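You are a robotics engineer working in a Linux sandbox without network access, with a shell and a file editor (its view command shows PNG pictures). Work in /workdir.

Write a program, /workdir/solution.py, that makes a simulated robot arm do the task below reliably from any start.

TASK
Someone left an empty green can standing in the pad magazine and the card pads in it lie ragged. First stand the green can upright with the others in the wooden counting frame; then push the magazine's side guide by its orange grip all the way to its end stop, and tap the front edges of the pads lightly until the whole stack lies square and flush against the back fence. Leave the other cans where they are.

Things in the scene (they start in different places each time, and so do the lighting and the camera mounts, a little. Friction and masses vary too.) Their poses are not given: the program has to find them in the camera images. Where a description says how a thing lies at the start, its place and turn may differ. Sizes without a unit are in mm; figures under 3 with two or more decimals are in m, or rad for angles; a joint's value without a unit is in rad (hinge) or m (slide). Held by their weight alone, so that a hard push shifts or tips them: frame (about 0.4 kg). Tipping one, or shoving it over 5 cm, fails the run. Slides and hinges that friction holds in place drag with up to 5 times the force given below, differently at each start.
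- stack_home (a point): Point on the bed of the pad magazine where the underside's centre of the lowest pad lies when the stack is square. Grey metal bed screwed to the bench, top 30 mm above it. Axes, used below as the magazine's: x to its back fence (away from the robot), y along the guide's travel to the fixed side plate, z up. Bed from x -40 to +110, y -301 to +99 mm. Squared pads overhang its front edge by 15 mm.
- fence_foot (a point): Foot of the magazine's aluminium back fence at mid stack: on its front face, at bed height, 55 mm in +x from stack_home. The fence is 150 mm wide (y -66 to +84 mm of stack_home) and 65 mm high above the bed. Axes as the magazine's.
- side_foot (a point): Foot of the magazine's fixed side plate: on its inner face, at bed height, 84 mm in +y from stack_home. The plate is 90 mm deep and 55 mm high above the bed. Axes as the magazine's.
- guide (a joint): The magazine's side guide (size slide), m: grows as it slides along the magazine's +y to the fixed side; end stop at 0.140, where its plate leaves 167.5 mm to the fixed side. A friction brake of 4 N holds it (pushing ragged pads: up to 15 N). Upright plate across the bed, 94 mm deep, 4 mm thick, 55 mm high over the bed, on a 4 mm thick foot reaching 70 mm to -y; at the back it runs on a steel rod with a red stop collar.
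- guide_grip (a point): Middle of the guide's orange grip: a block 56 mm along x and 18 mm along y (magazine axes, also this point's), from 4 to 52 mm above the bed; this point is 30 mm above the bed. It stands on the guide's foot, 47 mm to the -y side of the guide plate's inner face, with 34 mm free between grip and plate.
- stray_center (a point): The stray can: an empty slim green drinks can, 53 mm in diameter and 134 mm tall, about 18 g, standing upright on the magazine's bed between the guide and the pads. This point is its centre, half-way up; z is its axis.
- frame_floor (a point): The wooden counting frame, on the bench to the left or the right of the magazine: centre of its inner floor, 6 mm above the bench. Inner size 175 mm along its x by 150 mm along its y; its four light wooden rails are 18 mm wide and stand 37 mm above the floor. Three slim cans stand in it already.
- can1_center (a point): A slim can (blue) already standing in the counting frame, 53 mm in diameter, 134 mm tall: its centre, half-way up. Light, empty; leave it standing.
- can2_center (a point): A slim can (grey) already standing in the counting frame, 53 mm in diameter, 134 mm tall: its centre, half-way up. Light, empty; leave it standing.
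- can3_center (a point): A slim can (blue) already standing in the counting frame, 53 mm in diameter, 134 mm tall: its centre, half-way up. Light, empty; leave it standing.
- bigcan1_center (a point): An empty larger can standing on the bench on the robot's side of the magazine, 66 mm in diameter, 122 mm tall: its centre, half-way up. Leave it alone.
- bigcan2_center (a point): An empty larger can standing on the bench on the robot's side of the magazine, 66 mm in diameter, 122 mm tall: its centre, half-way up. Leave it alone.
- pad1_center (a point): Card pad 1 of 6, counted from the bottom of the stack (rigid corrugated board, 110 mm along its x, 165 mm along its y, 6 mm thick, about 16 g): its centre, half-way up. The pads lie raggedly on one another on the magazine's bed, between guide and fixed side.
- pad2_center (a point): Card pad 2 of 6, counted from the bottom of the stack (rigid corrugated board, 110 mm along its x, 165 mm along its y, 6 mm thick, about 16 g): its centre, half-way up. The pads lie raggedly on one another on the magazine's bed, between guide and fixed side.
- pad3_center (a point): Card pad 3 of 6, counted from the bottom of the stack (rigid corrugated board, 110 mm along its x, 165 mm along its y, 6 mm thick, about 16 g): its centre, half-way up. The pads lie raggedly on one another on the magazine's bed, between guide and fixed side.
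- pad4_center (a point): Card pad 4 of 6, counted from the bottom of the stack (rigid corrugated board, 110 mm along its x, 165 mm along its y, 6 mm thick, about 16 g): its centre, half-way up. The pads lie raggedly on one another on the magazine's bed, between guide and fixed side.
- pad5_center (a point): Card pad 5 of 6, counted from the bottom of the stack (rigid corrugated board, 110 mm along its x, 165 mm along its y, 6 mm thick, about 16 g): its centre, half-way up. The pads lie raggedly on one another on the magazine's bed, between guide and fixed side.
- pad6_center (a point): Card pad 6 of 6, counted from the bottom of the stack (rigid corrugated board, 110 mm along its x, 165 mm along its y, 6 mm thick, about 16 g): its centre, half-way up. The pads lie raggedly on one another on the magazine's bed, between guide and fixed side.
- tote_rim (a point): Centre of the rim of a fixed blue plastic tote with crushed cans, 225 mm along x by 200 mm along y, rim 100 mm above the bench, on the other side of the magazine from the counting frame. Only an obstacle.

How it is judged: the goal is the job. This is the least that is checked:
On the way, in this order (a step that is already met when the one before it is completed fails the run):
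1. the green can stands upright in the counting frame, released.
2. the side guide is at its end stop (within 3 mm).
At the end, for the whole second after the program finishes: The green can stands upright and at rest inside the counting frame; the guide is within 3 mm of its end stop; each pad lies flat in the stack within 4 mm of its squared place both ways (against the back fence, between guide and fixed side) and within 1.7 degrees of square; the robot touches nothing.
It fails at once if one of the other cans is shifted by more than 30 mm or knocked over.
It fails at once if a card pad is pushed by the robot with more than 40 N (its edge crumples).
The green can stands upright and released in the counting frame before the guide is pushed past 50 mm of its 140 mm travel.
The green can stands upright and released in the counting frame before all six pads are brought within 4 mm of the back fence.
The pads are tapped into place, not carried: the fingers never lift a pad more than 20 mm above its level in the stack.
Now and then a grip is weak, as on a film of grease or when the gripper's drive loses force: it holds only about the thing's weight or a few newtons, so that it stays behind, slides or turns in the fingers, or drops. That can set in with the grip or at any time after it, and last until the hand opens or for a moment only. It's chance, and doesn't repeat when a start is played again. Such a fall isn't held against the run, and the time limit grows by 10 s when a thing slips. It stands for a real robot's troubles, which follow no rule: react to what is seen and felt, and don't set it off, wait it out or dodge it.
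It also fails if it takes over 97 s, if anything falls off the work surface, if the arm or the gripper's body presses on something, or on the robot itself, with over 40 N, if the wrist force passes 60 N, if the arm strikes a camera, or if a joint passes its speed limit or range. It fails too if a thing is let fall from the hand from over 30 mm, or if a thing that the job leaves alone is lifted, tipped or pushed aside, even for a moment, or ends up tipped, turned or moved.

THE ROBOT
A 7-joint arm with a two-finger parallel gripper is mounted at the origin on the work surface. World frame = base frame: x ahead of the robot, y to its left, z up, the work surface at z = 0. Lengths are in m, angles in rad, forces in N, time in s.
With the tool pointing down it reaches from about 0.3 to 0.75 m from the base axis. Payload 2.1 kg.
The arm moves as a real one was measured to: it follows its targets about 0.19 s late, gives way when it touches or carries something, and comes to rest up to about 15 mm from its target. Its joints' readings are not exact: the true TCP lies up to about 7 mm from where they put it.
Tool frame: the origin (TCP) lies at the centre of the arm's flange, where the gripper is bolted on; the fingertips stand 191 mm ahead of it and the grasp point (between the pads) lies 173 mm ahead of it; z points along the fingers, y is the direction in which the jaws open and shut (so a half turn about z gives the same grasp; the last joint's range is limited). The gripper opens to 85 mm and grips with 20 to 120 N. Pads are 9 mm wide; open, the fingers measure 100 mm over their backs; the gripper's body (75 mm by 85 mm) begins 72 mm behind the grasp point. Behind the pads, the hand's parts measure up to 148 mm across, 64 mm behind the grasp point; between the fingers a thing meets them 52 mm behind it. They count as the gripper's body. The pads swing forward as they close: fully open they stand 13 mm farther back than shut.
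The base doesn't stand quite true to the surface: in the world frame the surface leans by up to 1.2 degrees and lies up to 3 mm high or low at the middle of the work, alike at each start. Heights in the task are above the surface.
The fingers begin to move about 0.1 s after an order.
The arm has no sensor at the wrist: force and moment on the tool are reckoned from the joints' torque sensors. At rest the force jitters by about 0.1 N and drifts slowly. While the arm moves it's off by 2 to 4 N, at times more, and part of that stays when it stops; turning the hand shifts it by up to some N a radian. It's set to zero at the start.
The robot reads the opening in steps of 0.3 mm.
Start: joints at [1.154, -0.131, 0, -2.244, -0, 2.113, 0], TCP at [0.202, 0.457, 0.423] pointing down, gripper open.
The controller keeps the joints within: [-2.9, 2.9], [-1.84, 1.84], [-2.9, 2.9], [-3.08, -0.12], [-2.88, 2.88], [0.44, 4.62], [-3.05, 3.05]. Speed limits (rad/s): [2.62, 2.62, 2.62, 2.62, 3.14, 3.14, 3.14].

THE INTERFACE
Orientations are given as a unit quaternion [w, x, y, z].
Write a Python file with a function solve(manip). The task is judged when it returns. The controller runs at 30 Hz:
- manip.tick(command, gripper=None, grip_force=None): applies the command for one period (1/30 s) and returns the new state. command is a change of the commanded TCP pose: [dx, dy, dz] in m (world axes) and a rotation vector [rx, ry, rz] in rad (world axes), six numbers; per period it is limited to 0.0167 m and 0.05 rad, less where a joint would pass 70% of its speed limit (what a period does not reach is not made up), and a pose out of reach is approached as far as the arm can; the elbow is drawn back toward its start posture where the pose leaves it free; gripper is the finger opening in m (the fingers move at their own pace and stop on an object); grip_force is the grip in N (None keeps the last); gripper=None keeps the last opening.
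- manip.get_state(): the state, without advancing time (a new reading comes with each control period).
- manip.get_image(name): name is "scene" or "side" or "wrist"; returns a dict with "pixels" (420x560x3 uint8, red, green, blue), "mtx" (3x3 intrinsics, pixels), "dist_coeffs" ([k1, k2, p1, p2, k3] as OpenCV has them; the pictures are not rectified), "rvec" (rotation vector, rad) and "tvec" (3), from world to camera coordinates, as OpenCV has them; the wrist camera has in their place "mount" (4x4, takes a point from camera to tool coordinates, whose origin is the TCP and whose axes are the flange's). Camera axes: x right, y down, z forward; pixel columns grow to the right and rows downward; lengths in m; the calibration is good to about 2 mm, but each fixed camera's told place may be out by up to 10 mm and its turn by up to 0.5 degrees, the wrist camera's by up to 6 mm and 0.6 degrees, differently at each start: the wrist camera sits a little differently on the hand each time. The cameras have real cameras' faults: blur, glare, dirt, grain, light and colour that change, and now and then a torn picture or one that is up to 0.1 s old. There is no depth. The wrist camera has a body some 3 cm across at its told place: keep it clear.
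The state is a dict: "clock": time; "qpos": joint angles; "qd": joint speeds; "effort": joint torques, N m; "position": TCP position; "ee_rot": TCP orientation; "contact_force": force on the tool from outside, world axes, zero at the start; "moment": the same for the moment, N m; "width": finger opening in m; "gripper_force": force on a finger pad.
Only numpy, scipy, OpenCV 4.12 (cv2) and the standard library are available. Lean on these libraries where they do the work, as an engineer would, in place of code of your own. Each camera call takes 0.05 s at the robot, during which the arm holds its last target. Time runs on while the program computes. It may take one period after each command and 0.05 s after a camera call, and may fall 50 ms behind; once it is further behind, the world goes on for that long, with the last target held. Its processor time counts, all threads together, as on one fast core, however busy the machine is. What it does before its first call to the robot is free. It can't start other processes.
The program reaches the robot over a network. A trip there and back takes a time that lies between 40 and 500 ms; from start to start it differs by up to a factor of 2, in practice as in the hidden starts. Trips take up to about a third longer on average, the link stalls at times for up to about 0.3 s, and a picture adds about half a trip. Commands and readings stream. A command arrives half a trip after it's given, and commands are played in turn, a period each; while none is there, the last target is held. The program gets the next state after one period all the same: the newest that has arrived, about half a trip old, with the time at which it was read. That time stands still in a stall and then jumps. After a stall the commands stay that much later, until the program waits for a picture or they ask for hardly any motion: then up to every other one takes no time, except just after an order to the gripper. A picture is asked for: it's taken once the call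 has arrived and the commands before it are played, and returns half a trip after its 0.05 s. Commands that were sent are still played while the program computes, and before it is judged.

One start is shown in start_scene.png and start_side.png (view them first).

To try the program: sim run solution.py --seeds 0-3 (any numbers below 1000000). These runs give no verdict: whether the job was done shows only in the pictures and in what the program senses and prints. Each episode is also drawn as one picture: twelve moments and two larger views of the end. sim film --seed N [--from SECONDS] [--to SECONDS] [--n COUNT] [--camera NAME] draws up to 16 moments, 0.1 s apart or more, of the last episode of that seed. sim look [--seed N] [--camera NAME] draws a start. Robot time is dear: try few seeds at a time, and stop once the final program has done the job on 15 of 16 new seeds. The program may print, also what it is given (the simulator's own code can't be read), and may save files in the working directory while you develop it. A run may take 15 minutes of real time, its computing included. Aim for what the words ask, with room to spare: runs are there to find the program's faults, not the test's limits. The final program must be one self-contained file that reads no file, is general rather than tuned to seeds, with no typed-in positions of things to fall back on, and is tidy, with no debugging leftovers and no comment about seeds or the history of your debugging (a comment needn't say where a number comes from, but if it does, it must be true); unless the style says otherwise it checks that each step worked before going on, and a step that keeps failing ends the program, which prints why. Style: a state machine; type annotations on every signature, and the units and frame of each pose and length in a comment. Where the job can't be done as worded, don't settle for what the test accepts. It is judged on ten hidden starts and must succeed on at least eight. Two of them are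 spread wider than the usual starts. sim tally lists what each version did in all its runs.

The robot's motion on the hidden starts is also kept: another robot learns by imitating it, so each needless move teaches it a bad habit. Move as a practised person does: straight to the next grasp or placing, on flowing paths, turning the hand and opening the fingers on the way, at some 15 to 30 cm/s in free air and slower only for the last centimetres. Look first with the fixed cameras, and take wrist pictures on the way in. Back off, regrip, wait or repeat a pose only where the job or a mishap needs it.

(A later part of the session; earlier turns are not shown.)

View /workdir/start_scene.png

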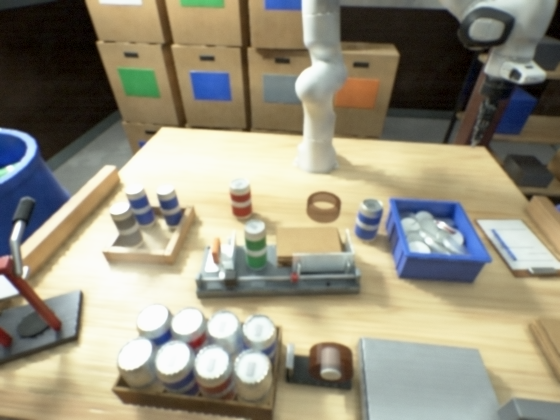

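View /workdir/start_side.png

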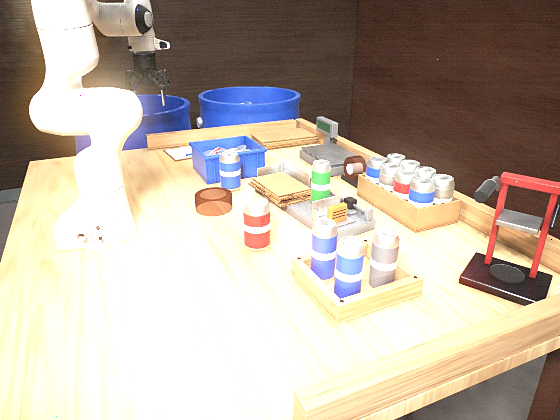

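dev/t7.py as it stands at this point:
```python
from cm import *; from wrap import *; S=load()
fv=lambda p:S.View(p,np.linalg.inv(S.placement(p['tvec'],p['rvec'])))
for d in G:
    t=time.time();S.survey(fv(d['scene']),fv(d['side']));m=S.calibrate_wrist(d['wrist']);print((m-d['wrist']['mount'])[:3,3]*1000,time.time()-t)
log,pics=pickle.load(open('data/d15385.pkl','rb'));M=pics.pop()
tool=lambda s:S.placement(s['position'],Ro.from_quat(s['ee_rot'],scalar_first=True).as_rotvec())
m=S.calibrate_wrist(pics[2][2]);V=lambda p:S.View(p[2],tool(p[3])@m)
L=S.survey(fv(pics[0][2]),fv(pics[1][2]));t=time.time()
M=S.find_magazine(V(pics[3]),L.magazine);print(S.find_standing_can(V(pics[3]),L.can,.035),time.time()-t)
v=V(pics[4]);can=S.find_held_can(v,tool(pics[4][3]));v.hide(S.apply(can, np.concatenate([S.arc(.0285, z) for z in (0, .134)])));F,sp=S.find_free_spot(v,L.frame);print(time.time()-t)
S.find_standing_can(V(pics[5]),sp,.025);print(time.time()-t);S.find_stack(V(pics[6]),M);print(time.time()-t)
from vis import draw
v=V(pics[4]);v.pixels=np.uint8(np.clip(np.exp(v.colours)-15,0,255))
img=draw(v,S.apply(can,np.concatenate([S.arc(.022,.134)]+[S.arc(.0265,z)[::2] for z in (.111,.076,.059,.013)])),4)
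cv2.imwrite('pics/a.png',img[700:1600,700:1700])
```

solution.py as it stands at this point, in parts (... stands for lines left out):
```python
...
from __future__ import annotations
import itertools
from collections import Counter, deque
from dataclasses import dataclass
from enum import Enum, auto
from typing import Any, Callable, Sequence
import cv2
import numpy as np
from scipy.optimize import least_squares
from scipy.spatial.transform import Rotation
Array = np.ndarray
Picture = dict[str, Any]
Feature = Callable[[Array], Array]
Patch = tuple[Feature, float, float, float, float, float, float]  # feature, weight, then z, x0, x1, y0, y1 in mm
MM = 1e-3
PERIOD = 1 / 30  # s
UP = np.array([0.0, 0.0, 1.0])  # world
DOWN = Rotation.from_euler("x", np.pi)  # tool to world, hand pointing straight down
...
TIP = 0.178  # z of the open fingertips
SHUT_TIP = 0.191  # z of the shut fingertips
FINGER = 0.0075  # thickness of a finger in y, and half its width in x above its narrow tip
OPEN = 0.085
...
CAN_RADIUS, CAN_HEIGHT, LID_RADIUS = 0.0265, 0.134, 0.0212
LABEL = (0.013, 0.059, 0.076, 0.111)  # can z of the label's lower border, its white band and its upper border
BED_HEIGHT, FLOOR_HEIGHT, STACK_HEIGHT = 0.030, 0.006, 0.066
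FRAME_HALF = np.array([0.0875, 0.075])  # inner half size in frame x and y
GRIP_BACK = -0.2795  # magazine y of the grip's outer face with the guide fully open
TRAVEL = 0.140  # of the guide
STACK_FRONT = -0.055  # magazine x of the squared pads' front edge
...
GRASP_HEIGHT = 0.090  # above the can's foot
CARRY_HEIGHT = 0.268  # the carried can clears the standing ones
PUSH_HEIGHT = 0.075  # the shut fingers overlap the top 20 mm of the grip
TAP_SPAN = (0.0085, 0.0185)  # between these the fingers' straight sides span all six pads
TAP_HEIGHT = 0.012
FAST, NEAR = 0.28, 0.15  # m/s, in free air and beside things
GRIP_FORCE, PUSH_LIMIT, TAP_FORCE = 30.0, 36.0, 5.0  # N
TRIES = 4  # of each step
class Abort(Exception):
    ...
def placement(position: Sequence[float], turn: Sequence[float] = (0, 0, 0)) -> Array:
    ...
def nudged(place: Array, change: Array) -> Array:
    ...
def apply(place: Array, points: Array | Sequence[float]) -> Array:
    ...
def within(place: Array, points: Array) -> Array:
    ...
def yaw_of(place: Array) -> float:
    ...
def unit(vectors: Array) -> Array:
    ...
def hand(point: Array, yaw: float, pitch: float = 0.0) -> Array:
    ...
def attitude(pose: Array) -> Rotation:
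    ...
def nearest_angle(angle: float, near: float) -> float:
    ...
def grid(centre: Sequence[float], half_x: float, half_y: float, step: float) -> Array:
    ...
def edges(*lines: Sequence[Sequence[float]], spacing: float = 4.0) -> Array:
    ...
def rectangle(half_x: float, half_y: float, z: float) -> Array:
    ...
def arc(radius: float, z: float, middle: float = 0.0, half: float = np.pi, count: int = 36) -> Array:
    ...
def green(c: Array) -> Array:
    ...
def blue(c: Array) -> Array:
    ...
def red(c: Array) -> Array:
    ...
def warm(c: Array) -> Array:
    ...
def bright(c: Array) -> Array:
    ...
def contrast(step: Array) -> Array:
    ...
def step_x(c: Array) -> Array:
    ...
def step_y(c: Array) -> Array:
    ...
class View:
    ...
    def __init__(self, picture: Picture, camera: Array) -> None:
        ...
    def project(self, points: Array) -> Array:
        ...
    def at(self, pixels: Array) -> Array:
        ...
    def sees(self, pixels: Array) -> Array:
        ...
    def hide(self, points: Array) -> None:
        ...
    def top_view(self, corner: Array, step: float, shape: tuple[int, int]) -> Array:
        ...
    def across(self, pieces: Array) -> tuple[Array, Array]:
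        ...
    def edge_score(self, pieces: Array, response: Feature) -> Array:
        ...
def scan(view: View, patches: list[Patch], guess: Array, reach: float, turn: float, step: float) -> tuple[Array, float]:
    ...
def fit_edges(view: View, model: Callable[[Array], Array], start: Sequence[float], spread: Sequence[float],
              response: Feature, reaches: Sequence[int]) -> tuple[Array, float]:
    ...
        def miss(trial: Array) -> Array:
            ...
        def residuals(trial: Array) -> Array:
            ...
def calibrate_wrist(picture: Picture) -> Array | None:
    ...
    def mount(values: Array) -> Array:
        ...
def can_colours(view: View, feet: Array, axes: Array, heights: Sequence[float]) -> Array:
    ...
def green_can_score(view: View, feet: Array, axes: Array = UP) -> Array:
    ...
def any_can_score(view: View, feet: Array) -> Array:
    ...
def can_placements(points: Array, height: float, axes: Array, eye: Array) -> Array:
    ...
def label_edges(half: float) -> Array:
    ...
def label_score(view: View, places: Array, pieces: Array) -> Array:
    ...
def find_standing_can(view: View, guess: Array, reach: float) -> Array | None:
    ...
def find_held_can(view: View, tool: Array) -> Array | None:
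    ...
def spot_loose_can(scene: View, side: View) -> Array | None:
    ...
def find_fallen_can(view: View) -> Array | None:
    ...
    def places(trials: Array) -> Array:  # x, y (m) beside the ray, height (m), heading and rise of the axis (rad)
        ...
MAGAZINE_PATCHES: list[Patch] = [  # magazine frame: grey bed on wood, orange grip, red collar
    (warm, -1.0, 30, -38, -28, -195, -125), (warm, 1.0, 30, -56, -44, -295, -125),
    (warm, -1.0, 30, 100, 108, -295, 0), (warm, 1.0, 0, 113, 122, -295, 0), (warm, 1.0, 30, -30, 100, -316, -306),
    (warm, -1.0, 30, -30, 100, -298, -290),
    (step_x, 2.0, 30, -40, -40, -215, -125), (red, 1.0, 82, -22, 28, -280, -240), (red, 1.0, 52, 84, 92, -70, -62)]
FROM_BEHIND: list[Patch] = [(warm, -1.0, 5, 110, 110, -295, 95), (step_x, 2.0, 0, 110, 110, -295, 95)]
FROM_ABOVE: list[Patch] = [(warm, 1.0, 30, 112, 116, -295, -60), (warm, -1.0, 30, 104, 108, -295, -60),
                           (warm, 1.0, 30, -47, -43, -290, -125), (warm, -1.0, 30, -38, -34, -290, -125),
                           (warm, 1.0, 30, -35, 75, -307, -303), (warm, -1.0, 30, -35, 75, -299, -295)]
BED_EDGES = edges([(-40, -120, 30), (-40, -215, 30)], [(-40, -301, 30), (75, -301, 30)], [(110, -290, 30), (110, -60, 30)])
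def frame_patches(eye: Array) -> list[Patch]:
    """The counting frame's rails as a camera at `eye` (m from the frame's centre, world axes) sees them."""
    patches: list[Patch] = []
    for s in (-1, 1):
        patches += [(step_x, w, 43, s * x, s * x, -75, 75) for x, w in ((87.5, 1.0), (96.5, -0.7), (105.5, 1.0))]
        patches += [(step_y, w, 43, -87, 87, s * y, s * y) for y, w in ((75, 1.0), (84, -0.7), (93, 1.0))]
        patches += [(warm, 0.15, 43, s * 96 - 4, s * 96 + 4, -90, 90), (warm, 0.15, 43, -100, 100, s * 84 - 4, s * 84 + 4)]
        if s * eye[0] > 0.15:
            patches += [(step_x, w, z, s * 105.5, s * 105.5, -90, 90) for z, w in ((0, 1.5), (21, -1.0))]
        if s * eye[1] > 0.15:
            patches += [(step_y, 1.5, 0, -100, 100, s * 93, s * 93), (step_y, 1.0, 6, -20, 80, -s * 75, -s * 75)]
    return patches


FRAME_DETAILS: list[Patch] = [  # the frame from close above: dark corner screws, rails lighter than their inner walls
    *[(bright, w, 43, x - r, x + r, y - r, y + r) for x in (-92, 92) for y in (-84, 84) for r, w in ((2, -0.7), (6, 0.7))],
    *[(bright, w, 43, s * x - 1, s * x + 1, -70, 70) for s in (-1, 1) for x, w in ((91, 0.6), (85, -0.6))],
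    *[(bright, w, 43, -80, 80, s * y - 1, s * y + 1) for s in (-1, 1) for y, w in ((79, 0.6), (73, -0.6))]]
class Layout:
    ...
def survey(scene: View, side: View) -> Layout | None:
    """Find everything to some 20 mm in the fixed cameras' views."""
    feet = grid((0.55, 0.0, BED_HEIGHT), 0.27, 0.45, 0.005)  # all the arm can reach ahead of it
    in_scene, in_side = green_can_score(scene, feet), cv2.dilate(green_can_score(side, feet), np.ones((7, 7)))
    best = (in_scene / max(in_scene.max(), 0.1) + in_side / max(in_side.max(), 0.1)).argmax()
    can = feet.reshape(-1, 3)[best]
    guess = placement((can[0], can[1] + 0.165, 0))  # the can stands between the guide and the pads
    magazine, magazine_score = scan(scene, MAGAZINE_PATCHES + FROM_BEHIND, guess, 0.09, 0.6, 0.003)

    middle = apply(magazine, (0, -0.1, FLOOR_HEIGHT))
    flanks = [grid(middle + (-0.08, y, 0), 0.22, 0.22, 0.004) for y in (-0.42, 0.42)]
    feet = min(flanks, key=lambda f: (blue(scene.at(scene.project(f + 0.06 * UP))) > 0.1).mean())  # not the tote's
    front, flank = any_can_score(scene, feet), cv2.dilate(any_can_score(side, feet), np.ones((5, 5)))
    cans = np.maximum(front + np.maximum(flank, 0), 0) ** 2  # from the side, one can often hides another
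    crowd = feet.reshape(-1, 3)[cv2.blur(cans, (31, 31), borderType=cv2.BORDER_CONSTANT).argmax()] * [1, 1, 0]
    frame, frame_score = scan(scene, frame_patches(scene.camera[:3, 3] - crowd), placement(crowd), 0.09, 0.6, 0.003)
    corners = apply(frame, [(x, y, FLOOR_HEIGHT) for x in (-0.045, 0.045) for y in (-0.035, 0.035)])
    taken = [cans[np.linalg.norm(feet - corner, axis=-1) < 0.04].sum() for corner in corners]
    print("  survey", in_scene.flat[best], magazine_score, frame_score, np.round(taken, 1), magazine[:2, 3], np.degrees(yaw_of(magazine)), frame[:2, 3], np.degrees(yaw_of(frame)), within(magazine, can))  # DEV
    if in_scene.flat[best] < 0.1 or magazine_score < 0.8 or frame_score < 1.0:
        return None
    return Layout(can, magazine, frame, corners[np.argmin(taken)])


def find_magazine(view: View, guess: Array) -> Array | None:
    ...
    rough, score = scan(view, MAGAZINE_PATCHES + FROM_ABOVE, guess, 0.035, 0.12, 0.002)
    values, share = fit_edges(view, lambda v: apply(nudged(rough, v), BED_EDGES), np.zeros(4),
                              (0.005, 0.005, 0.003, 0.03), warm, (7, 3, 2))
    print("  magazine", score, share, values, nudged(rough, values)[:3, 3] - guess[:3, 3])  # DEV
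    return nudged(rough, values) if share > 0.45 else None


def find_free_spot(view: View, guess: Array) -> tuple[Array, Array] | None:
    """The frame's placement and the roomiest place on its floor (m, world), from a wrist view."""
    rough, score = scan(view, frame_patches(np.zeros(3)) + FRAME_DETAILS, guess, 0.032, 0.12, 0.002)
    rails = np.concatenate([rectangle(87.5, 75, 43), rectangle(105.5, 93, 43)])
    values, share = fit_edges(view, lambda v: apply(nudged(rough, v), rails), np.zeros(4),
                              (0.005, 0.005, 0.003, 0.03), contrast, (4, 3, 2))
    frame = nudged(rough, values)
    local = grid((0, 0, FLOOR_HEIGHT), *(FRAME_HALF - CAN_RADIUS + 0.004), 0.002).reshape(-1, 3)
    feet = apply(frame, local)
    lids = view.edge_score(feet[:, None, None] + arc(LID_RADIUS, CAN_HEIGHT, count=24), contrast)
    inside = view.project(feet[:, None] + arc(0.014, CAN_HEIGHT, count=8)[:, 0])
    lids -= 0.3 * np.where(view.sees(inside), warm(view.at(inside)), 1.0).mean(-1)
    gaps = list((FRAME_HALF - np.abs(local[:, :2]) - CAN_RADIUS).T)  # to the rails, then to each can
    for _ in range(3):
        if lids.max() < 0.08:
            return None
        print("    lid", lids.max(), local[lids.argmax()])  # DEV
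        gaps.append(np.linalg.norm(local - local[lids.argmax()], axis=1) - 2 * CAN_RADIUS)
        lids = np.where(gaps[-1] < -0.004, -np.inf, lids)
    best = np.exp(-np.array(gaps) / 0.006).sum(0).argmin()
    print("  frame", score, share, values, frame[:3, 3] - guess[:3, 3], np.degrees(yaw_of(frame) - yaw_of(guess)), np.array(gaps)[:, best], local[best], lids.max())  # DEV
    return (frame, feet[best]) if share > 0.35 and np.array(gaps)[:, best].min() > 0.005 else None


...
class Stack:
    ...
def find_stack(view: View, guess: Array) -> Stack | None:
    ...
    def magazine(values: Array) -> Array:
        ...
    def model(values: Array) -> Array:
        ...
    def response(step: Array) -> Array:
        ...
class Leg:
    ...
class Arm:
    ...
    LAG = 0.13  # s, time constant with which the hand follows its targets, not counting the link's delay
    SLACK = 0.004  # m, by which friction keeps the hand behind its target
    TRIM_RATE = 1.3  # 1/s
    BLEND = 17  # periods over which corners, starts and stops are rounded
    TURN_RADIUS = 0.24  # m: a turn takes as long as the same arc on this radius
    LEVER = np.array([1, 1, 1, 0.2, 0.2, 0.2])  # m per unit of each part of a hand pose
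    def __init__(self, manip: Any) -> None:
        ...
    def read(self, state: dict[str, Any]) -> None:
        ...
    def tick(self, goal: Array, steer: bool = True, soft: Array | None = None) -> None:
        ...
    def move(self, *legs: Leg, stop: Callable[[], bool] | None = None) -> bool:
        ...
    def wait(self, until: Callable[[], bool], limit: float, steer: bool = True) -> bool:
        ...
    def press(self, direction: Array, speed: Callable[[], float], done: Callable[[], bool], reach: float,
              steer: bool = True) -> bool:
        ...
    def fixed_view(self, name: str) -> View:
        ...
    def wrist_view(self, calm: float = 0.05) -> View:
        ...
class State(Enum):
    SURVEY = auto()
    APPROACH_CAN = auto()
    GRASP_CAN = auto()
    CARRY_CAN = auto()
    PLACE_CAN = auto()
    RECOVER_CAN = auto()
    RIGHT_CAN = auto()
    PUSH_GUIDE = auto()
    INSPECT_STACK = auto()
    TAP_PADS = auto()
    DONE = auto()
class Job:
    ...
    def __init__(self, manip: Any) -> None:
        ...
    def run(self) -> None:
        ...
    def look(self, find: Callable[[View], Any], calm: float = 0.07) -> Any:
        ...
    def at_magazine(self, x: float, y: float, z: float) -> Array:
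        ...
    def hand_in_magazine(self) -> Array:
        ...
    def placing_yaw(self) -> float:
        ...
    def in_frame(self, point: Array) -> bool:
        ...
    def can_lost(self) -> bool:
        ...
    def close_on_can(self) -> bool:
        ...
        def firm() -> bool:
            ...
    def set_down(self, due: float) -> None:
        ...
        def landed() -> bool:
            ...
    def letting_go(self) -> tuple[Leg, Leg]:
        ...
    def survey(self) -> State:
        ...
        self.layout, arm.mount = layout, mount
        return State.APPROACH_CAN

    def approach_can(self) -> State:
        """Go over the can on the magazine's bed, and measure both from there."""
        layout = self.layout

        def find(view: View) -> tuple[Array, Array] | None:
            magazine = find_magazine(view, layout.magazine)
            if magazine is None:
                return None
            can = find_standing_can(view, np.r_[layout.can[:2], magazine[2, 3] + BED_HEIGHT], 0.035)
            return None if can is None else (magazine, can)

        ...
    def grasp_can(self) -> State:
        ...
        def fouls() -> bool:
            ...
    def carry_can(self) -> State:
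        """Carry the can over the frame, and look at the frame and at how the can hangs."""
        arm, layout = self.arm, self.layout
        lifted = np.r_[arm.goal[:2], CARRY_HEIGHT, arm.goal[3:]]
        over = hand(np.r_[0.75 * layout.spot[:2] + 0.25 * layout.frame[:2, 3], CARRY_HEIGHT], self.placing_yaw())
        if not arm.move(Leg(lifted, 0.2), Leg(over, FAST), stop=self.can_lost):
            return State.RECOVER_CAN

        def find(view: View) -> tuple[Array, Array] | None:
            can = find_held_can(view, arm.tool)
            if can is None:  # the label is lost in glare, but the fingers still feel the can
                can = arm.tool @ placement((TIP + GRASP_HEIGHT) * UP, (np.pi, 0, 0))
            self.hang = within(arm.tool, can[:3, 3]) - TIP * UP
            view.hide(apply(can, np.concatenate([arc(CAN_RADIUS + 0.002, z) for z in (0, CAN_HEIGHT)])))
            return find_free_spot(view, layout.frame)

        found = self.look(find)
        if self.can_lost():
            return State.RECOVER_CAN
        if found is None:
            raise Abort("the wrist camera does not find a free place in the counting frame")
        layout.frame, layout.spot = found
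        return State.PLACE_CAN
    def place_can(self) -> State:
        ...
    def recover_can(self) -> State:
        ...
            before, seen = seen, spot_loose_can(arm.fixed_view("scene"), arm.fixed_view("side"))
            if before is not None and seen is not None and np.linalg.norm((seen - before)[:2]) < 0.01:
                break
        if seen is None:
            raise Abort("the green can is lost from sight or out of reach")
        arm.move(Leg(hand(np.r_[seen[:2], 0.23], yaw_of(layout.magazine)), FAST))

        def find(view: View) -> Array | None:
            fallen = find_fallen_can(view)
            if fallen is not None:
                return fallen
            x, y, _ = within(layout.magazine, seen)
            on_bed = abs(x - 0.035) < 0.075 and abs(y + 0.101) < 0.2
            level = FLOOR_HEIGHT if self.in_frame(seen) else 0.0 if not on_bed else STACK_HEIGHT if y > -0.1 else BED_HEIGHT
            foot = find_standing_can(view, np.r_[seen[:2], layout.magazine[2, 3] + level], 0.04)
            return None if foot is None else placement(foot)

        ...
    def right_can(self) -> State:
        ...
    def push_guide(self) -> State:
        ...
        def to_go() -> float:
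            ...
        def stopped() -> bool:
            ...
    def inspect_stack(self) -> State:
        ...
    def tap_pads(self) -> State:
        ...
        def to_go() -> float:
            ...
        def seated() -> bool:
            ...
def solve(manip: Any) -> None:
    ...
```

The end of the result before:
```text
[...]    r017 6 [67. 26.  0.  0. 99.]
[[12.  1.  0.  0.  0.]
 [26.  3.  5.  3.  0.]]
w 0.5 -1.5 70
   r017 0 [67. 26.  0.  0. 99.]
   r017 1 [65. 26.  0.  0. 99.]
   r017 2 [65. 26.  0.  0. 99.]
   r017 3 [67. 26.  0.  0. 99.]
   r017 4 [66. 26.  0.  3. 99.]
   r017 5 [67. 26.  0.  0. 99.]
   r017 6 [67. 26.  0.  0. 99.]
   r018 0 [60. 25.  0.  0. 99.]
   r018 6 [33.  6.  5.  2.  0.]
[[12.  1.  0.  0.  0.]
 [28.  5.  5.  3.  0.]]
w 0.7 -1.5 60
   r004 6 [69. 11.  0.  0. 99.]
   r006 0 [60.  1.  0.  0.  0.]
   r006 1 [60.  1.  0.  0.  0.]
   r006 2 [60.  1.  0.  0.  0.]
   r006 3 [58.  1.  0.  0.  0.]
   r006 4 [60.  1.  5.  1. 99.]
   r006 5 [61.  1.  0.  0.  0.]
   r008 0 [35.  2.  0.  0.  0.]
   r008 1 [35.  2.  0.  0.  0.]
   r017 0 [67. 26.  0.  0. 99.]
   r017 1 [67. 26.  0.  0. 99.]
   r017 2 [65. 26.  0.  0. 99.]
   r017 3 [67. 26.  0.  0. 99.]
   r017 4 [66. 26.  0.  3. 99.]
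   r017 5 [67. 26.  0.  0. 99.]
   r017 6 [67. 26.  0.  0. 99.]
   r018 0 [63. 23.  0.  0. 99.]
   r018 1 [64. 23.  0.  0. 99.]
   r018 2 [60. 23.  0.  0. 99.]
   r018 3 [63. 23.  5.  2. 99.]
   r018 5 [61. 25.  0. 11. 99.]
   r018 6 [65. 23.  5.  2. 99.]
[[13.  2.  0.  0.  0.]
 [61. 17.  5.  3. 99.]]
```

```bash
cd /workdir && python3 - <<'E'
s=open('solution.py').read()
def R(a,b):
    global s
    assert s.count(a)==1,a
    s=s.replace(a,b)
R("    patches: list[Patch] = []\n","    patches: list[Patch] = [(warm, -0.5, 70, -85, 85, -72, 72)]  # the cans in it\n")
R("[(warm, 0.15, 43, s * 96 - 4, s * 96 + 4, -90, 90), (warm, 0.15, 43, -100, 100, s * 84 - 4, s * 84 + 4)]",
  "[(warm, 0.35, 43, s * 96 - 4, s * 96 + 4, -90, 90), (warm, 0.35, 43, -100, 100, s * 84 - 4, s * 84 + 4)]")
R("in_scene.flat[best] < 0.1 or magazine_score < 0.8 or frame_score < 1.0","in_scene.flat[best] < 0.04 or magazine_score < 0.4 or frame_score < 0.5")
R('''def find_free_spot(view: View, guess: Array) -> tuple[Array, Array] | None:
    """The frame's placement and the roomiest place on its floor (m, world), from a wrist view."""
    rough, score = scan(view, frame_patches(np.zeros(3)) + FRAME_DETAILS, guess, 0.032, 0.12, 0.002)
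''','''def find_frame(view: View, guess: Array) -> Array | None:
    """The counting frame's placement from a wrist view over it."""
    rough, score = scan(view, frame_patches(np.zeros(3)) + FRAME_DETAILS, guess, 0.07, 0.3, 0.002)
''')
R('''    frame = nudged(rough, values)
    local =''','''    print("  frame", score, share, values, rough[:3, 3] - guess[:3, 3])  # DEV
    return nudged(rough, values) if share > 0.35 else None


def find_free_spot(view: View, frame: Array) -> Array | None:
    """The roomiest place on the frame's floor (m, world), if a wrist view shows all three cans in it."""
    local =''')
R('''    print("  frame", score, share, values, frame[:3, 3] - guess[:3, 3], np.degrees(yaw_of(frame) - yaw_of(guess)), np.array(gaps)[:, best], local[best], lids.max())  # DEV
    return (frame, feet[best]) if share > 0.35 and np.array(gaps)[:, best].min() > 0.005 else None
''','''    print("  spot", np.array(gaps)[:, best], local[best], lids.max())  # DEV
    return feet[best] if np.array(gaps)[:, best].min() > 0.005 else None
''')
R('''        def find(view: View) -> tuple[Array, Array] | None:
            can = find_held_can''','''        def find(view: View) -> Array | None:
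            can = find_held_can''')
R('''            return find_free_spot(view, layout.frame)

        found = self.look(find)
        if self.can_lost():
            return State.RECOVER_CAN
        if found is None:
            raise Abort("the wrist camera does not find a free place in the counting frame")
        layout.frame, layout.spot = found
''','''            frame = find_frame(view, layout.frame)
            if frame is None:
                return None
            layout.frame, layout.spot = frame, apply(frame, within(layout.frame, layout.spot))
            return find_free_spot(view, frame)

        spot = self.look(find)
        if self.can_lost():
            return State.RECOVER_CAN
        if spot is None:  # look again from where the frame is now known to be
            return State.CARRY_CAN
        layout.spot = spot
''')
open('solution.py','w').write(s)
r=open('dev/replay.py').read()
r=r.replace("F,sp=S.find_free_spot(v,L.frame)","F=S.find_frame(v,L.frame);sp=S.find_free_spot(v,F)")
open('dev/replay.py','w').write(r)
E
python3 dev/replay.py carry r00 r01 2>&1 | grep -E "^data|survey|frame|spot|lid|Error" | cut -c1-150; python3 dev/t7.py 2>&1 | grep survey | cut -c1-170
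```

```bash
cd /workdir && cat dev/tr.py dev/drop48.py; python3 dev/tr.py r011 4 right_can | head -60; python3 dev/replay.py rec r011 | tail -20
```

```text
data/r000_17291.pkl
  survey 0.38651478 1.6977749973082112 1.8881230397298223 [15.8 29.3 16.6  0. ] [0.5249 0.1001] 13.7509870831398 [ 0.4693 -0.4407] -1.7188733853924392
  frame 2.096077627296378 0.6023622047244095 [-0.0003  0.001  -0.0007 -0.005 ] [-0.0064 -0.0077  0.    ]
    lid 0.31002128 [-0.049   0.0435  0.006 ]
    lid 0.28539845 [ 0.035  -0.0445  0.006 ]
    lid 0.15515576 [-0.031  -0.0345  0.006 ]
  spot [0.03   0.021  0.0286 0.0191 0.0347] [0.031  0.0275 0.006 ] 0.050241098
data/r001_16467.pkl
  survey 0.804315 2.4268851307620025 2.2333717622641616 [39.6 36.7 39.2  2.4] [0.6052 0.1025] -12.032113697747265 [ 0.4929 -0.3984] -5.156620156177381
  frame 2.8874154091945883 0.6304347826086957 [-0.0008 -0.0005  0.0006 -0.0041] [0.0185 0.004  0.    ]
    lid 0.28397852 [-0.051   0.0395  0.006 ]
    lid 0.28028193 [ 0.023  -0.0405  0.006 ]
    lid 0.2670142 [-0.059  -0.0425  0.006 ]
  spot [0.026  0.019  0.0336 0.018  0.0654] [0.035  0.0295 0.006 ] 0.065480225
data/r002_18216.pkl
  survey 0.87190974 2.0374814336848583 2.2528045191046426 [40.4 36.4 23.9  0.2] [0.575  0.0946] 1.718873385392503 [ 0.5266 -0.3849] -6.875493541569853
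  frame 2.222922413168928 0.6030534351145038 [-0.0004 -0.0012 -0.0018 -0.0033] [ 0.0037 -0.0025  0.    ]
    lid 0.282988 [-0.055   0.0395  0.006 ]
    lid 0.27327228 [ 0.047  -0.0465  0.006 ]
    lid 0.17973495 [-0.049  -0.0365  0.006 ]
  spot [0.036  0.023  0.0282 0.0223 0.0435] [0.025  0.0255 0.006 ] 0.044531457
data/r003_14561.pkl
  survey 0.6204313 1.8273300110573316 2.218568397325635 [51.7 34.7 27.9  0.4] [ 0.589  -0.0211] -12.032113697747265 [ 0.4859 -0.4921] -8.5943669269623
  frame 2.460026038321086 0.6171003717472119 [ 0.0005 -0.0009  0.0009 -0.0003] [ 0.0064 -0.0111  0.    ]
    lid 0.27144346 [-0.051   0.0435  0.006 ]
    lid 0.23159221 [ 0.035  -0.0445  0.006 ]
    lid 0.19133069 [-0.047  -0.0425  0.006 ]
  spot [0.032  0.021  0.0286 0.0192 0.0503] [0.029  0.0275 0.006 ] 0.01585538
data/r004_18121.pkl
  survey 0.73599434 2.0403966169277163 1.8173483717822867 [59.5 10.4 29.3  2.9] [0.4807 0.1128] -6.8754935415698535 [0.3448 0.3657] -8.594366926962323
  frame 1.909774123042991 0.5672727272727273 [-0.0003  0.0016 -0.0038 -0.002 ] [0.0018 0.0119 0.    ]
    lid 0.27773657 [-0.061   0.0435  0.006 ]
    lid 0.2752511 [-0.057  -0.0465  0.006 ]
    lid 0.264252 [ 0.033  -0.0485  0.006 ]
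  spot [0.04   0.023  0.031  0.0532 0.022 ] [0.021  0.0255 0.006 ] 0.03862489
data/r005_15311.pkl
  survey 1.1869761 2.5839164435094926 2.057896572339923 [43.  32.7 27.   1.6] [0.4989 0.0739] -6.8754935415698535 [ 0.4103 -0.4612] 5.156620156177446 
  frame 2.8304663988035528 0.6272401433691757 [ 0.0004 -0.0009 -0.0014 -0.0008] [ 0.0109 -0.0091  0.    ]
    lid 0.33713436 [-0.055   0.0435  0.006 ]
    lid 0.33474874 [-0.053  -0.0405  0.006 ]
    lid 0.3230894 [ 0.019  -0.0425  0.006 ]
  spot [0.028  0.019  0.0361 0.0579 0.0203] [0.033  0.0295 0.006 ] 0.05293218
data/r006_16518.pkl
  survey 0.90710115 1.8927356579635126 1.6948013882403794 [57.7 23.5 37.8  2.6] [0.5866 0.0033] -3.4377467707849108 [0.5153 0.31  ] -1.718873385392439
  frame 2.1966607297277734 0.6007194244604317 [0.0002 0.0011 0.0014 0.0045] [0.0084 0.0054 0.    ]
    lid 0.28364965 [-0.063   0.0435  0.006 ]
    lid 0.26052007 [ 0.015  -0.0465  0.006 ]
    lid 0.25910622 [-0.063  -0.0425  0.006 ]
  spot [0.032  0.021  0.0404 0.0223 0.0626] [0.029  0.0275 0.006 ] 0.07207678
data/r007_18510.pkl
  survey 0.8606534 2.053020833945837 1.932178698994991 [30.3 17.8 43.5  7.4] [0.521  0.0671] 8.594366926962389 [0.4797 0.3028] -1.7188733853924392 [ 0
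  frame 2.675987931399643 0.7436823104693141 [-0.0013  0.0004 -0.0018  0.0119] [-0.009   0.0147  0.    ]
    lid 0.27500826 [-0.055   0.0415  0.006 ]
    lid 0.26111403 [ 0.045  -0.0465  0.006 ]
    lid 0.258413 [-0.043  -0.0485  0.006 ]
  spot [0.036  0.023  0.0286 0.0217 0.0475] [0.025  0.0255 0.006 ] 0.03662941
data/r008_12365.pkl
  survey 0.9025743 1.6777716559715325 1.8655373733011409 [51.4 36.8 33.6  0.2] [ 0.5697 -0.0038] 6.875493541569916 [0.4887 0.3109] 6.875493541569916 [
  frame 1.9847560000319096 0.5109489051094891 [-0.0007 -0.0009  0.0019  0.0074] [0.0098 0.003  0.    ]
    lid 0.26564586 [ 0.029  -0.0445  0.006 ]
    lid 0.2588444 [-0.055   0.0395  0.006 ]
    lid 0.23314834 [-0.045  -0.0465  0.006 ]
  spot [0.032  0.021  0.019  0.0319 0.0517] [0.029  0.0275 0.006 ] 0.0075835213
data/r009_17859.pkl
  survey 0.9375746 2.204972753696277 2.0628561564432504 [38.5 37.3 41.7  1.8] [0.6129 0.0808] -10.313240312354795 [ 0.4827 -0.3775] 5.156620156177446 
  frame 2.7785639333151857 0.6468531468531469 [ 0.0006 -0.0019  0.0001  0.0006] [ 0.0049 -0.0096  0.    ]
    lid 0.29762742 [ 0.037  -0.0425  0.006 ]
    lid 0.2909382 [-0.057   0.0435  0.006 ]
    lid 0.28446627 [-0.055  -0.0445  0.006 ]
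  spot [0.038  0.019  0.0203 0.0282 0.0545] [0.023  0.0295 0.006 ] 0.030431464
data/r010_14314.pkl
  survey 1.0378464 2.2552862842063988 2.543335086073693 [18.  14.8 27.1  3.4] [0.5266 0.0352] -12.032113697747265 [0.4203 0.3297] -5.1566201561773815 
data/r011_14314.pkl
  survey 1.0378464 2.2552862842063988 2.543335086073693 [18.  14.8 27.1  3.4] [0.5266 0.0352] -12.032113697747265 [0.4203 0.3297] -5.1566201561773815 
  frame 2.5306413177495144 0.8251748251748252 [ 0.0007  0.0001 -0.0014  0.005 ] [0.0033 0.0279 0.    ]
    lid 0.27962786 [ 0.027  -0.0465  0.006 ]
    lid 0.27332172 [-0.053  -0.0485  0.006 ]
    lid 0.2721722 [-0.053   0.0415  0.006 ]
  spot [0.03   0.021  0.0211 0.0603 0.0322] [0.031  0.0275 0.006 ] 0.03746211
data/r012_13440.pkl
  survey 0.863835 2.159885054233149 2.0368540205054613 [35.8 48.7 43.7  0.3] [0.5977 0.1384] -5.1566201561773815 [ 0.5008 -0.3798] -10.313240312354795
  frame 2.7499623750214837 0.4857142857142857 [-0.0014 -0.0013 -0.0006 -0.01  ] [ 0.0115 -0.0039  0.    ]
    lid 0.28720218 [-0.047  -0.0425  0.006 ]
    lid 0.28636682 [-0.045   0.0475  0.006 ]
    lid 0.28073314 [ 0.045  -0.0425  0.006 ]
  spot [0.03   0.021  0.0518 0.0256 0.0184] [0.031  0.0275 0.006 ] 0.031328015
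data/r013_14241.pkl
  survey 0.52959037 1.2281792242966048 1.4649431674588898 [29.6 36.  35.7  1.8] [0.4774 0.0757] -8.594366926962323 [ 0.4087 -0.4504] -6.87549354156985
  frame 2.386569615357837 0.5781818181818181 [-0.0002  0.0011 -0.0005  0.0189] [-0.0014 -0.0099  0.    ]
    lid 0.2975515 [-0.045   0.0415  0.006 ]
    lid 0.2759966 [ 0.039  -0.0425  0.006 ]
    lid 0.2619387 [-0.057  -0.0405  0.006 ]
  spot [0.028  0.019  0.0259 0.0192 0.061 ] [0.033  0.0295 0.006 ] 0.05345428
data/r014_14699.pkl
  survey 0.9160392 1.594696901602699 1.9538474362216895 [27.6 12.5 21.7  2. ] [ 0.5603 -0.0081] 8.594366926962389 [0.4792 0.2915] 5.156620156177446 [ 
  frame 2.45133034753833 0.5460992907801419 [-0.0009 -0.0003 -0.0001  0.0114] [0.01   0.0003 0.    ]
    lid 0.28805083 [-0.059  -0.0425  0.006 ]
    lid 0.2876433 [-0.047   0.0435  0.006 ]
    lid 0.2838947 [ 0.041  -0.0405  0.006 ]
  spot [0.03   0.019  0.0623 0.0262 0.0177] [0.031  0.0295 0.006 ] 0.05887045
data/r015_12784.pkl
  survey 0.8845328 2.1128009638067113 2.2486377029872253 [31.4 24.8 37.8  1.8] [0.6028 0.1348] -12.032113697747265 [0.4911 0.3845] -3.4377467707849108
  frame 2.5063536778109468 0.697841726618705 [-0.0012 -0.0003 -0.0001  0.0006] [0.0046 0.0097 0.    ]
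    lid 0.31175134 [-0.045  -0.0485  0.006 ]
    lid 0.30702052 [-0.049   0.0415  0.006 ]
    lid 0.3006537 [ 0.015  -0.0465  0.006 ]
  spot [0.026  0.023  0.056  0.0325 0.0217] [0.035  0.0255 0.006 ] 0.06833196
data/r016_12749.pkl
  survey 0.18187785 1.0071462729281222 0.8967708695373732 [34.6 42.9 31.9  5. ] [ 0.6129 -0.0014] -5.1566201561773815 [ 0.496 -0.479] 5.15662015617744
data/r017_17868.pkl
  survey 1.1244955 2.1429387316308066 1.6668122163522971 [28.  12.1 51.   1.6] [0.5376 0.0588] -3.4377467707849108 [0.4151 0.3737] 1.718873385392503 [
  frame 2.5235856733937982 0.6892430278884463 [ 0.0003 -0.0006 -0.0007  0.0011] [-0.0041  0.01    0.    ]
    lid 0.224113 [ 0.021  -0.0465  0.006 ]
    lid 0.20460808 [-0.051   0.0415  0.006 ]
data/r018_14980.pkl
  survey 0.9429463 2.0099989978199586 2.1829062698598465 [ 9.1 13.1 16.9  3.5] [0.5023 0.1335] -13.750987083139739 [0.4145 0.3953] 3.180554681463517e-
  frame 1.8737417276243127 0.5878136200716846 [ 0.      0.0003 -0.0007  0.0041] [-0.006  0.006  0.   ]
    lid 0.27319992 [ 0.025  -0.0445  0.006 ]
    lid 0.26962936 [-0.057  -0.0465  0.006 ]
    lid 0.2644717 [-0.059   0.0435  0.006 ]
  spot [0.032  0.021  0.0191 0.0605 0.0364] [0.029  0.0275 0.006 ] 0.08694113
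data/r019_14238.pkl
  survey 0.83838844 2.038656800789546 2.114048226652745 [54.5 25.6 60.2  1.4] [0.5684 0.101 ] -12.032113697747265 [0.4534 0.3494] 1.718873385392503 [ 
  frame 2.2296758967966808 0.6289752650176679 [-0.0001 -0.0001  0.0001  0.0071] [0.012  0.0039 0.    ]
    lid 0.28356346 [ 0.035  -0.0465  0.006 ]
    lid 0.27090073 [-0.059   0.0455  0.006 ]
    lid 0.26743504 [-0.051  -0.0425  0.006 ]
  spot [0.038  0.021  0.022  0.031  0.0489] [0.023  0.0275 0.006 ] 0.01211293
  survey 0.82945514 1.9389198289663396 2.193356944981587 [28.6 26.4 38.1  3.7] [0.5896 0.0095] -13.750987083139739 [ 0.4783 -0.4534] 3.4377467707849743 [ 0.0212 -0.1693  
  survey 0.6204313 1.8273300110573316 2.218568397325635 [51.7 34.7 27.9  0.4] [ 0.589  -0.0211] -12.032113697747265 [ 0.4859 -0.4921] -8.594366926962323 [ 0.0194 -0.1584 
  survey 0.38651478 1.6977749973082112 1.8881230397298223 [15.8 29.3 16.6  0. ] [0.5249 0.1001] 13.7509870831398 [ 0.4693 -0.4407] -1.7188733853924392 [ 0.0058 -0.1663  0
  survey 0.87190974 2.0374814336848583 2.2528045191046426 [40.4 36.4 23.9  0.2] [0.575  0.0946] 1.718873385392503 [ 0.5266 -0.3849] -6.8754935415698535 [ 0.0101 -0.1649  
  survey 0.73599434 2.0403966169277163 1.8173483717822867 [59.5 10.4 29.3  2.9] [0.4807 0.1128] -6.8754935415698535 [0.3448 0.3657] -8.594366926962323 [-0.0072 -0.1548  0
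  survey 0.90710115 1.8927356579635126 1.6948013882403794 [57.7 23.5 37.8  2.6] [0.5866 0.0033] -3.4377467707849108 [0.5153 0.31  ] -1.7188733853924392 [-0.0021 -0.1587  
  survey 0.804315 2.4268851307620025 2.2333717622641616 [39.6 36.7 39.2  2.4] [0.6052 0.1025] -12.032113697747265 [ 0.4929 -0.3984] -5.1566201561773815 [-0.0016 -0.1614  
  survey 1.1869761 2.5839164435094926 2.057896572339923 [43.  32.7 27.   1.6] [0.4989 0.0739] -6.8754935415698535 [ 0.4103 -0.4612] 5.156620156177446 [ 0.0108 -0.1638  0.
  survey 0.82945514 1.9389198289663396 2.193356944981587 [28.6 26.4 38.1  3.7] [0.5896 0.0095] -13.750987083139739 [ 0.4783 -0.4534] 3.4377467707849743 [ 0.0212 -0.1693
```

```text
from cm import *; from wrap import *; S=load()
np.set_printoptions(precision=1,suppress=True,linewidth=200)
log,pics,mount,L=pickle.load(open(glob.glob('data/%s*'%sys.argv[1])[0],'rb'));M=L['magazine'];R=M[:3,:3]
for i,(tag,s,goal,sent,c,g) in enumerate(log):
    if tag in sys.argv[3:] and i%int(sys.argv[2])==0:
        r=Ro.from_quat(s['ee_rot'],scalar_first=True);tip=s['position']+r.apply([0,0,.178])
        print(tag[:5],'%.2f'%s['clock'],S.within(M,tip)*1000,'err',(tip-goal[:3])@R*1000,'trim',(sent-goal)[:3]@R*1000,'rot',np.degrees(((r*S.DOWN.inv()).as_rotvec()-goal[3:])@R),'F',s['contact_force']@R,'%.1f %.0f'%(1000*s['width'],s['gripper_force']))
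AT=48
exec(open('/workdir/dev/wrap.py').read())
S=load()
class P(Proxy):
    n=0
    def tick(s,c,gripper=None,grip_force=None):
        if s.tag=='carry_can':
            s.n+=1
            if AT<=s.n<AT+9: gripper=.062
        return Proxy.tick(s,c,gripper,grip_force)
def solve(manip): run(manip,S,None,P)
right 11.43 [-62.2 118.7 229.3] err [-2.2 -4.9 -1. ] trim [ 0.9 -0.6 -0. ] rot [0.  1.2 1. ] F [-0.8 -0.5  0.7] 85.1 0
right 11.56 [-62.2 118.7 229.3] err [-2.9 -5.6 -0.3] trim [ 1.4  0.7 -0. ] rot [-0.   1.5  2.5] F [-0.9 -0.5  0.6] 85.1 0
right 11.68 [-61.7 119.5 229.6] err [-4.4 -6.9  1.8] trim [ 1.9  2.6 -0.2] rot [-0.1  2.2  6.2] F [-1.   0.1  0.6] 85.1 0
right 11.82 [-60.5 122.3 230.1] err [-5.9 -6.9  4.9] trim [ 2.   4.3 -0.2] rot [-0.1  2.9  9.9] F [-0.5  0.2  2.1] 85.1 0
right 11.95 [-58.  126.6 229.7] err [-6.  -5.5  7.1] trim [ 1.8  5.1 -0.2] rot [-0.2  3.1 11.8] F [-0.4  0.6  1.2] 85.1 0
right 12.09 [-55.1 131.2 227.4] err [-5.8 -3.7  7.4] trim [ 1.7  5.3 -0.3] rot [-0.6  3.  12.1] F [-1.8  0.5  0.7] 85.1 0
right 12.22 [-53.  134.8 224.2] err [-6.4 -2.9  6.8] trim [ 1.6  5.2 -0.4] rot [-1.3  2.9 12.3] F [-1.1  0.8  1.3] 85.1 0
right 12.36 [-51.5 137.3 220.6] err [-7.7 -3.3  5.8] trim [ 1.6  5.  -0.4] rot [-2.   2.8 12.4] F [-1.5  0.8  1.3] 85.1 0
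right 12.49 [-50.5 139.  217.3] err [-9.3 -4.4  5.1] trim [ 1.8  4.8 -0.3] rot [-2.8  2.7 12.7] F [-2.9  1.4  0.6] 85.1 0
right 12.62 [-48.4 141.2 214.9] err [-10.1  -5.1   5.3] trim [ 2.2  4.6 -0.2] rot [-3.6  2.6 12.8] F [-2.3  1.2  0.5] 85.1 0
right 12.77 [-45.  145.1 212.5] err [-9.3 -4.   5.5] trim [ 2.5  4.5 -0.2] rot [-4.1  2.3 12.6] F [-1.   1.4  0.9] 85.1 0
right 12.89 [-41.1 149.5 209.8] err [-8.2 -2.4  5.4] trim [ 2.9  4.2 -0.1] rot [-4.5  2.2 13.1] F [-2.5  2.3  0.6] 85.1 0
right 13.03 [-37.5 153.3 206.2] err [-7.2 -1.5  4.4] trim [ 3.   3.7 -0.1] rot [-5.3  2.2 12.8] F [-1.1  1.3  1.3] 85.1 0
right 13.11 [-36.  154.6 204.5] err [-8.5 -3.   5.3] trim [3.2 3.2 0.1] rot [-6.1  2.8 15.5] F [-1.7  3.   1.3] 85.1 0
right 13.29 [-32.7 157.2 201.3] err [-7.9 -3.3  4.7] trim [3.3 2.7 0.3] rot [-7.9  2.8 13.6] F [-2.2  2.2  1.2] 85.1 0
right 13.43 [-30.1 159.7 199.2] err [-8.  -3.6  5.2] trim [3.4 2.3 0.5] rot [-9.2  3.2 15.2] F [-0.4  3.6 -0.4] 85.1 0
right 13.55 [-28.4 160.4 197.6] err [-9.  -5.7  6.1] trim [3.5 2.  0.6] rot [-10.7   3.7  16.2] F [-1.9  2.8  0.2] 85.1 0
right 13.69 [-26.  161.8 195.8] err [-9.3 -7.2  7. ] trim [3.7 1.8 0.7] rot [-12.6   4.   16.1] F [-0.8  2.9 -0.2] 85.1 0
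right 13.82 [-22.8 163.2 193.9] err [-8.8 -8.6  7.7] trim [3.9 1.8 0.7] rot [-14.5   4.   16.4] F [-2.8  2.7 -0. ] 85.1 0
right 13.95 [-18.9 164.  192. ] err [ -7.6 -10.7   8.4] trim [4.  1.9 0.6] rot [-16.4   3.9  17.1] F [-0.4  3.3  1. ] 85.1 0
right 14.08 [-14.7 164.8 189.8] err [ -6.1 -12.7   8.8] trim [3.9 2.3 0.5] rot [-18.5   3.7  17.4] F [0.1 3.2 1. ] 85.1 0
right 14.21 [-11.7 166.7 187.5] err [ -5.9 -13.6   9. ] trim [3.6 2.8 0.4] rot [-20.6   4.   18. ] F [-1.1  3.9  0.8] 85.1 0
right 14.36 [ -8.7 169.6 184.5] err [ -5.6 -13.6   8.7] trim [3.4 3.3 0.3] rot [-23.2   4.7  17.6] F [-0.2  3.4 -0.1] 85.1 0
right 14.49 [ -6.3 172.5 181.9] err [ -5.9 -13.5   8.7] trim [3.1 3.9 0.2] rot [-25.7   5.5  17.8] F [0.5 2.5 0.1] 85.1 0
right 14.63 [ -4.  175.9 179.3] err [ -6.2 -12.9   8.8] trim [2.9 4.4 0. ] rot [-28.4   6.4  17.8] F [0.8 3.7 1.4] 85.1 0
right 14.75 [ -2.5 179.2 177.3] err [ -6.1 -11.2  11. ] trim [ 2.3  4.6 -0.9] rot [-30.7   7.2  17.8] F [1.4 3.5 0.4] 85.1 0
right 14.88 [ -1.  183.4 174.9] err [-2.8 -5.4 17. ] trim [ 0.7  3.4 -2.1] rot [-33.4   7.5  14.7] F [0.3 4.7 0.4] 85.1 0
right 15.03 [  1.7 187.1 170.9] err [ 3.9  2.1 24.5] trim [-0.4  2.6 -2.1] rot [-35.9   7.9  10. ] F [ 1.7  3.3 -0.7] 85.1 0
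right 15.11 [  3.9 188.3 166. ] err [10.5  7.5 31.4] trim [-0.8  2.4 -1.9] rot [-36.9   8.2   7.7] F [2.2 2.5 0.3] 85.1 0
right 15.29 [  2.6 185.4 151.1] err [13.7  8.7 28.4] trim [-1.1  2.4 -2.4] rot [-38.8   8.1   5.6] F [2.6 3.  0.4] 85.1 0
right 15.42 [ -0.1 183.3 141.9] err [15.4 10.8 31. ] trim [-1.5  2.6 -2.1] rot [-39.4   8.    5.3] F [ 1.4  3.  -0.8] 85.1 0
right 15.54 [ -1.2 182.1 133.4] err [18.8 13.7 34.4] trim [-2.   2.6 -1.8] rot [-39.5   8.    5.1] F [ 1.8  3.3 -0. ] 85.1 0
right 15.69 [ -3.5 179.6 119.5] err [20.9 15.4 32.4] trim [-2.9  2.3 -1.6] rot [-39.5   8.2   4.9] F [ 2.1  3.  -0.3] 85.1 0
right 15.80 [ -6.6 176.9 108.7] err [22.3 16.9 33.4] trim [-4.   1.8 -1.2] rot [-39.6   8.3   4.7] F [1.4 2.5 0.7] 85.1 0
right 15.96 [-12.2 172.4  93.9] err [21.1 16.5 30.5] trim [-5.   1.3 -0.6] rot [-39.6   8.4   4.5] F [ 1.9  4.2 -0.5] 85.1 0
right 16.09 [-17.5 168.2  82.4] err [20.2 16.5 30.9] trim [-6.   0.7 -0.1] rot [-39.5   8.5   4.4] F [ 2.9  4.3 -0.7] 85.1 0
right 16.22 [-22.8 163.9  71.9] err [19.2 16.2 31.8] trim [-6.9  0.2  0.5] rot [-39.5   8.5   4.3] F [ 1.7  3.9 -0.6] 85.1 0
right 16.36 [-28.9 158.7  60. ] err [16.  13.8 27.7] trim [-7.7 -0.4  0.9] rot [-39.4   8.6   4.1] F [2.5 3.4 0.1] 85.1 0
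right 16.49 [-34.7 153.7  48.7] err [11.2  9.7 19. ] trim [-8.4 -0.8  1.4] rot [-39.4   8.7   4. ] F [ 1.8  2.5 -0.3] 85.1 0
right 16.62 [-37.  151.6  46.1] err [ 8.9  7.6 16.6] trim [-9.  -1.2  1.5] rot [-38.9   9.1   3.7] F [3.6 4.  4.5] 85.1 2
right 16.76 [-39.5 149.2  45.6] err [ 6.5  5.2 16.1] trim [-9.8 -1.9  0.3] rot [-38.4   9.5   3.5] F [4.  4.2 8.6] 85.1 5
right 16.89 [-41.7 147.   45.6] err [ 4.3  3.  16. ] trim [-10.6  -2.5  -1.1] rot [-38.3   9.6   3.3] F [3.6 5.  8.7] 85.1 5
right 17.02 [-43.  145.7  45.5] err [ 3.   1.7 16. ] trim [-11.2  -2.8  -2.5] rot [-38.2   9.6   3.3] F [4.6 4.5 9. ] 85.1 5
right 17.14 [-43.8 145.   45.5] err [ 2.1  1.  15.9] trim [-11.6  -3.1  -3.9] rot [-38.2   9.6   3.3] F [4.6 3.1 9.5] 85.1 5
right 17.29 [-44.5 144.4  45.4] err [ 1.5  0.4 15.9] trim [-11.9  -3.2  -5.3] rot [-38.2   9.6   3.3] F [ 4.5  2.9 10.1] 85.1 5
right 17.43 [-44.8 144.2  45.4] err [ 1.2  0.2 15.8] trim [-12.2  -3.2  -6.7] rot [-38.2   9.5   3.3] F [ 4.9  3.  10.4] 85.1 6
right 17.55 [-44.8 144.2  45.4] err [ 1.1  0.2 15.8] trim [-12.4  -3.3  -8.1] rot [-38.2   9.5   3.3] F [ 5.5  3.  10.6] 85.1 6
right 17.68 [-44.9 144.2  45.3] err [ 1.1  0.2 15.8] trim [-12.6  -3.3  -9.5] rot [-38.2   9.5   3.3] F [ 6.1  3.1 11. ] 85.1 6
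right 17.83 [-45.  144.2  45.3] err [ 1.   0.2 15.8] trim [-12.7  -3.4 -10.8] rot [-38.2   9.5   3.3] F [ 6.2  3.1 11.5] 85.1 6
right 17.96 [-45.2 144.7  45.5] err [ 0.8  0.7 16. ] trim [-12.9  -3.4 -12.2] rot [-38.2   9.6   3.3] F [ 3.5  7.2 24.1] 82.8 13
right 18.08 [-49.2 152.7  50.5] err [-3.3  8.7 21. ] trim [-12.8  -4.1 -13.6] rot [-38.2  10.8   3.2] F [ 0.2  8.  19.7] 64.2 10
right 18.23 [-54.  159.8  54.2] err [-8.  15.8 24.7] trim [-12.1  -5.3 -15. ] rot [-38.1  11.2   3.6] F [ 5.9  0.3 14.8] 43.1 9
right 18.36 [-52.9 157.4  54. ] err [-7.3 13.1 23.5] trim [-10.9  -6.3 -15.9] rot [-38.   10.8   3.4] F [ 3.1  7.3 20.5] 39.2 29
right 18.49 [-52.9 157.4  54. ] err [-9.8 10.7 16.7] trim [ -8.6  -6.3 -13.9] rot [-38.   10.7   3.3] F [ 2.8  7.6 20.8] 39.2 29
right 18.54 [-52.9 157.3  54. ] err [-15.3   5.5   2.1] trim [ -6.1  -6.  -11.8] rot [-38.   10.7   3.3] F [ 3.   7.6 20.9] 39.2 29
right 18.76 [-55.8 141.7  36.9] err [-24.8 -16.4 -32.7] trim [ -4.9  -6.6 -12.4] rot [-40.1   8.6   3.3] F [3.3 1.6 6.1] 66.4 2
right 18.88 [-54.5 137.3  29.5] err [-30.2 -27.  -57.8] trim [ -4.1  -5.9 -12.2] rot [-40.7   8.1   3.2] F [ 0.1  5.9 -1.4] 84.2 2
right 19.02 [-49.5 143.8  34.7] err [-31.8 -26.8 -70.5] trim [ -3.4  -5.  -11.3] rot [-40.1   8.2   3.3] F [ 1.   2.5 -1.1] 85.1 0
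right 19.17 [-42.2 151.3  52. ] err [-31.2 -25.4 -71. ] trim [ -2.7  -4.2 -10.4] rot [-39.9   8.3   3.4] F [ 2.8  3.3 -0.7] 85.1 0
right 19.28 [-35.5 158.3  70. ] err [-31.1 -24.7 -70.8] trim [-1.9 -3.6 -9.5] rot [-39.6   8.4   3.4] F [ 2.   3.1 -0.4] 85.1 0
data/r011_14314.pkl
  survey 1.0378464 2.2552862842063988 2.543335086073693 [18.  14.8 27.1  3.4] [0.5266 0.0352] -12.032113697747265 [0.4203 0.3297] -5.1566201561773815 [ 0.0014 -0.1584  0.03  ]
  magazine 2.4689261809464753 0.8585858585858586 [-0.0038  0.0006  0.0024  0.0138] [0.0146 0.007  0.0024]
  standing 0.22219849 0.45265913 0.8611111111111112 [-0.0013 -0.0002]
  fallen 4625 [-0.001   0.0002  0.0303  0.5018  0.0131] [-0.0007  0.0012  0.0322  0.5091  0.0495] 0.7794117647058824
  fallen 4808 [0.0001 0.0018 0.0314 0.6136 0.0615] [-0.0005  0.0014  0.0329  0.5971  0.0313] 0.7941176470588235
  held 0.8147446050643921 0.0045000000000000005 0.012 0.0
  frame 2.5306413177495144 0.8251748251748252 [ 0.0007  0.0001 -0.0014  0.005 ] [0.0033 0.0279 0.    ]
    lid 0.27962786 [ 0.027  -0.0465  0.006 ]
    lid 0.27332172 [-0.053  -0.0485  0.006 ]
    lid 0.2721722 [-0.053   0.0415  0.006 ]
  spot [0.03   0.021  0.0211 0.0603 0.0322] [0.031  0.0275 0.006 ] 0.03746211
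  standing 0.23389685 0.04197502 0.6666666666666666 [0.0002 0.0004]
  stack 0.9270833333333334 [-0.003  0.001 -0.004] 0.0005 [-0.0044  0.0001 -0.0025  0.0112  0.0057 -0.0079  0.      0.0015 -0.0053] [np.float64(-0.0815), np.float64(-0.081)]
  stack 0.956989247311828 [0.    0.001 0.   ] 0.0005 [-0.0002  0.0003  0.0003  0.0009  0.0073 -0.0066 -0.      0.0009 -0.0015] [np.float64(-0.059000000000000004), np.float64(-0.058)]
  stack 0.9488636363636364 [-0.001  0.     0.   ] 0.0005 [-0.0004 -0.0001 -0.0005  0.0001  0.006  -0.0073 -0.      0.0002  0.0088] [np.float64(-0.057), np.float64(-0.056)]
Traceback (most recent call last):
  File "/workdir/dev/tr.py", line 7, in <module>
    print(tag[:5],'%.2f'%s['clock'],S.within(M,tip)*1000,'err',(tip-goal[:3])@R*1000,'trim',(sent-goal)[:3]@R*1000,'rot',np.degrees(((r*S.DOWN.inv()).as_rotvec()-goal[3:])@R),'F',s['contact_force']@R,'%.1f %.0f'%(1000*s['width'],s['gripper_force']))
    ~~~~~^^^^^^^^^^^^^^^^^^^^^^^^^^^^^^^^^^^^^^^^^^^^^^^^^^^^^^^^^^^^^^^^^^^^^^^^^^^^^^^^^^^^^^^^^^^^^^^^^^^^^^^^^^^^^^^^^^^^^^^^^^^^^^^^^^^^^^^^^^^^^^^^^^^^^^^^^^^^^^^^^^^^^^^^^^^^^^^^^^^^^^^^^^^^^^^^^^^^^^^^^^^^^^^^^^^^^^^^^^^^^^^^^^^^^^^^^^^^^^^^
BrokenPipeError: [Errno 32] Broken pipe
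```

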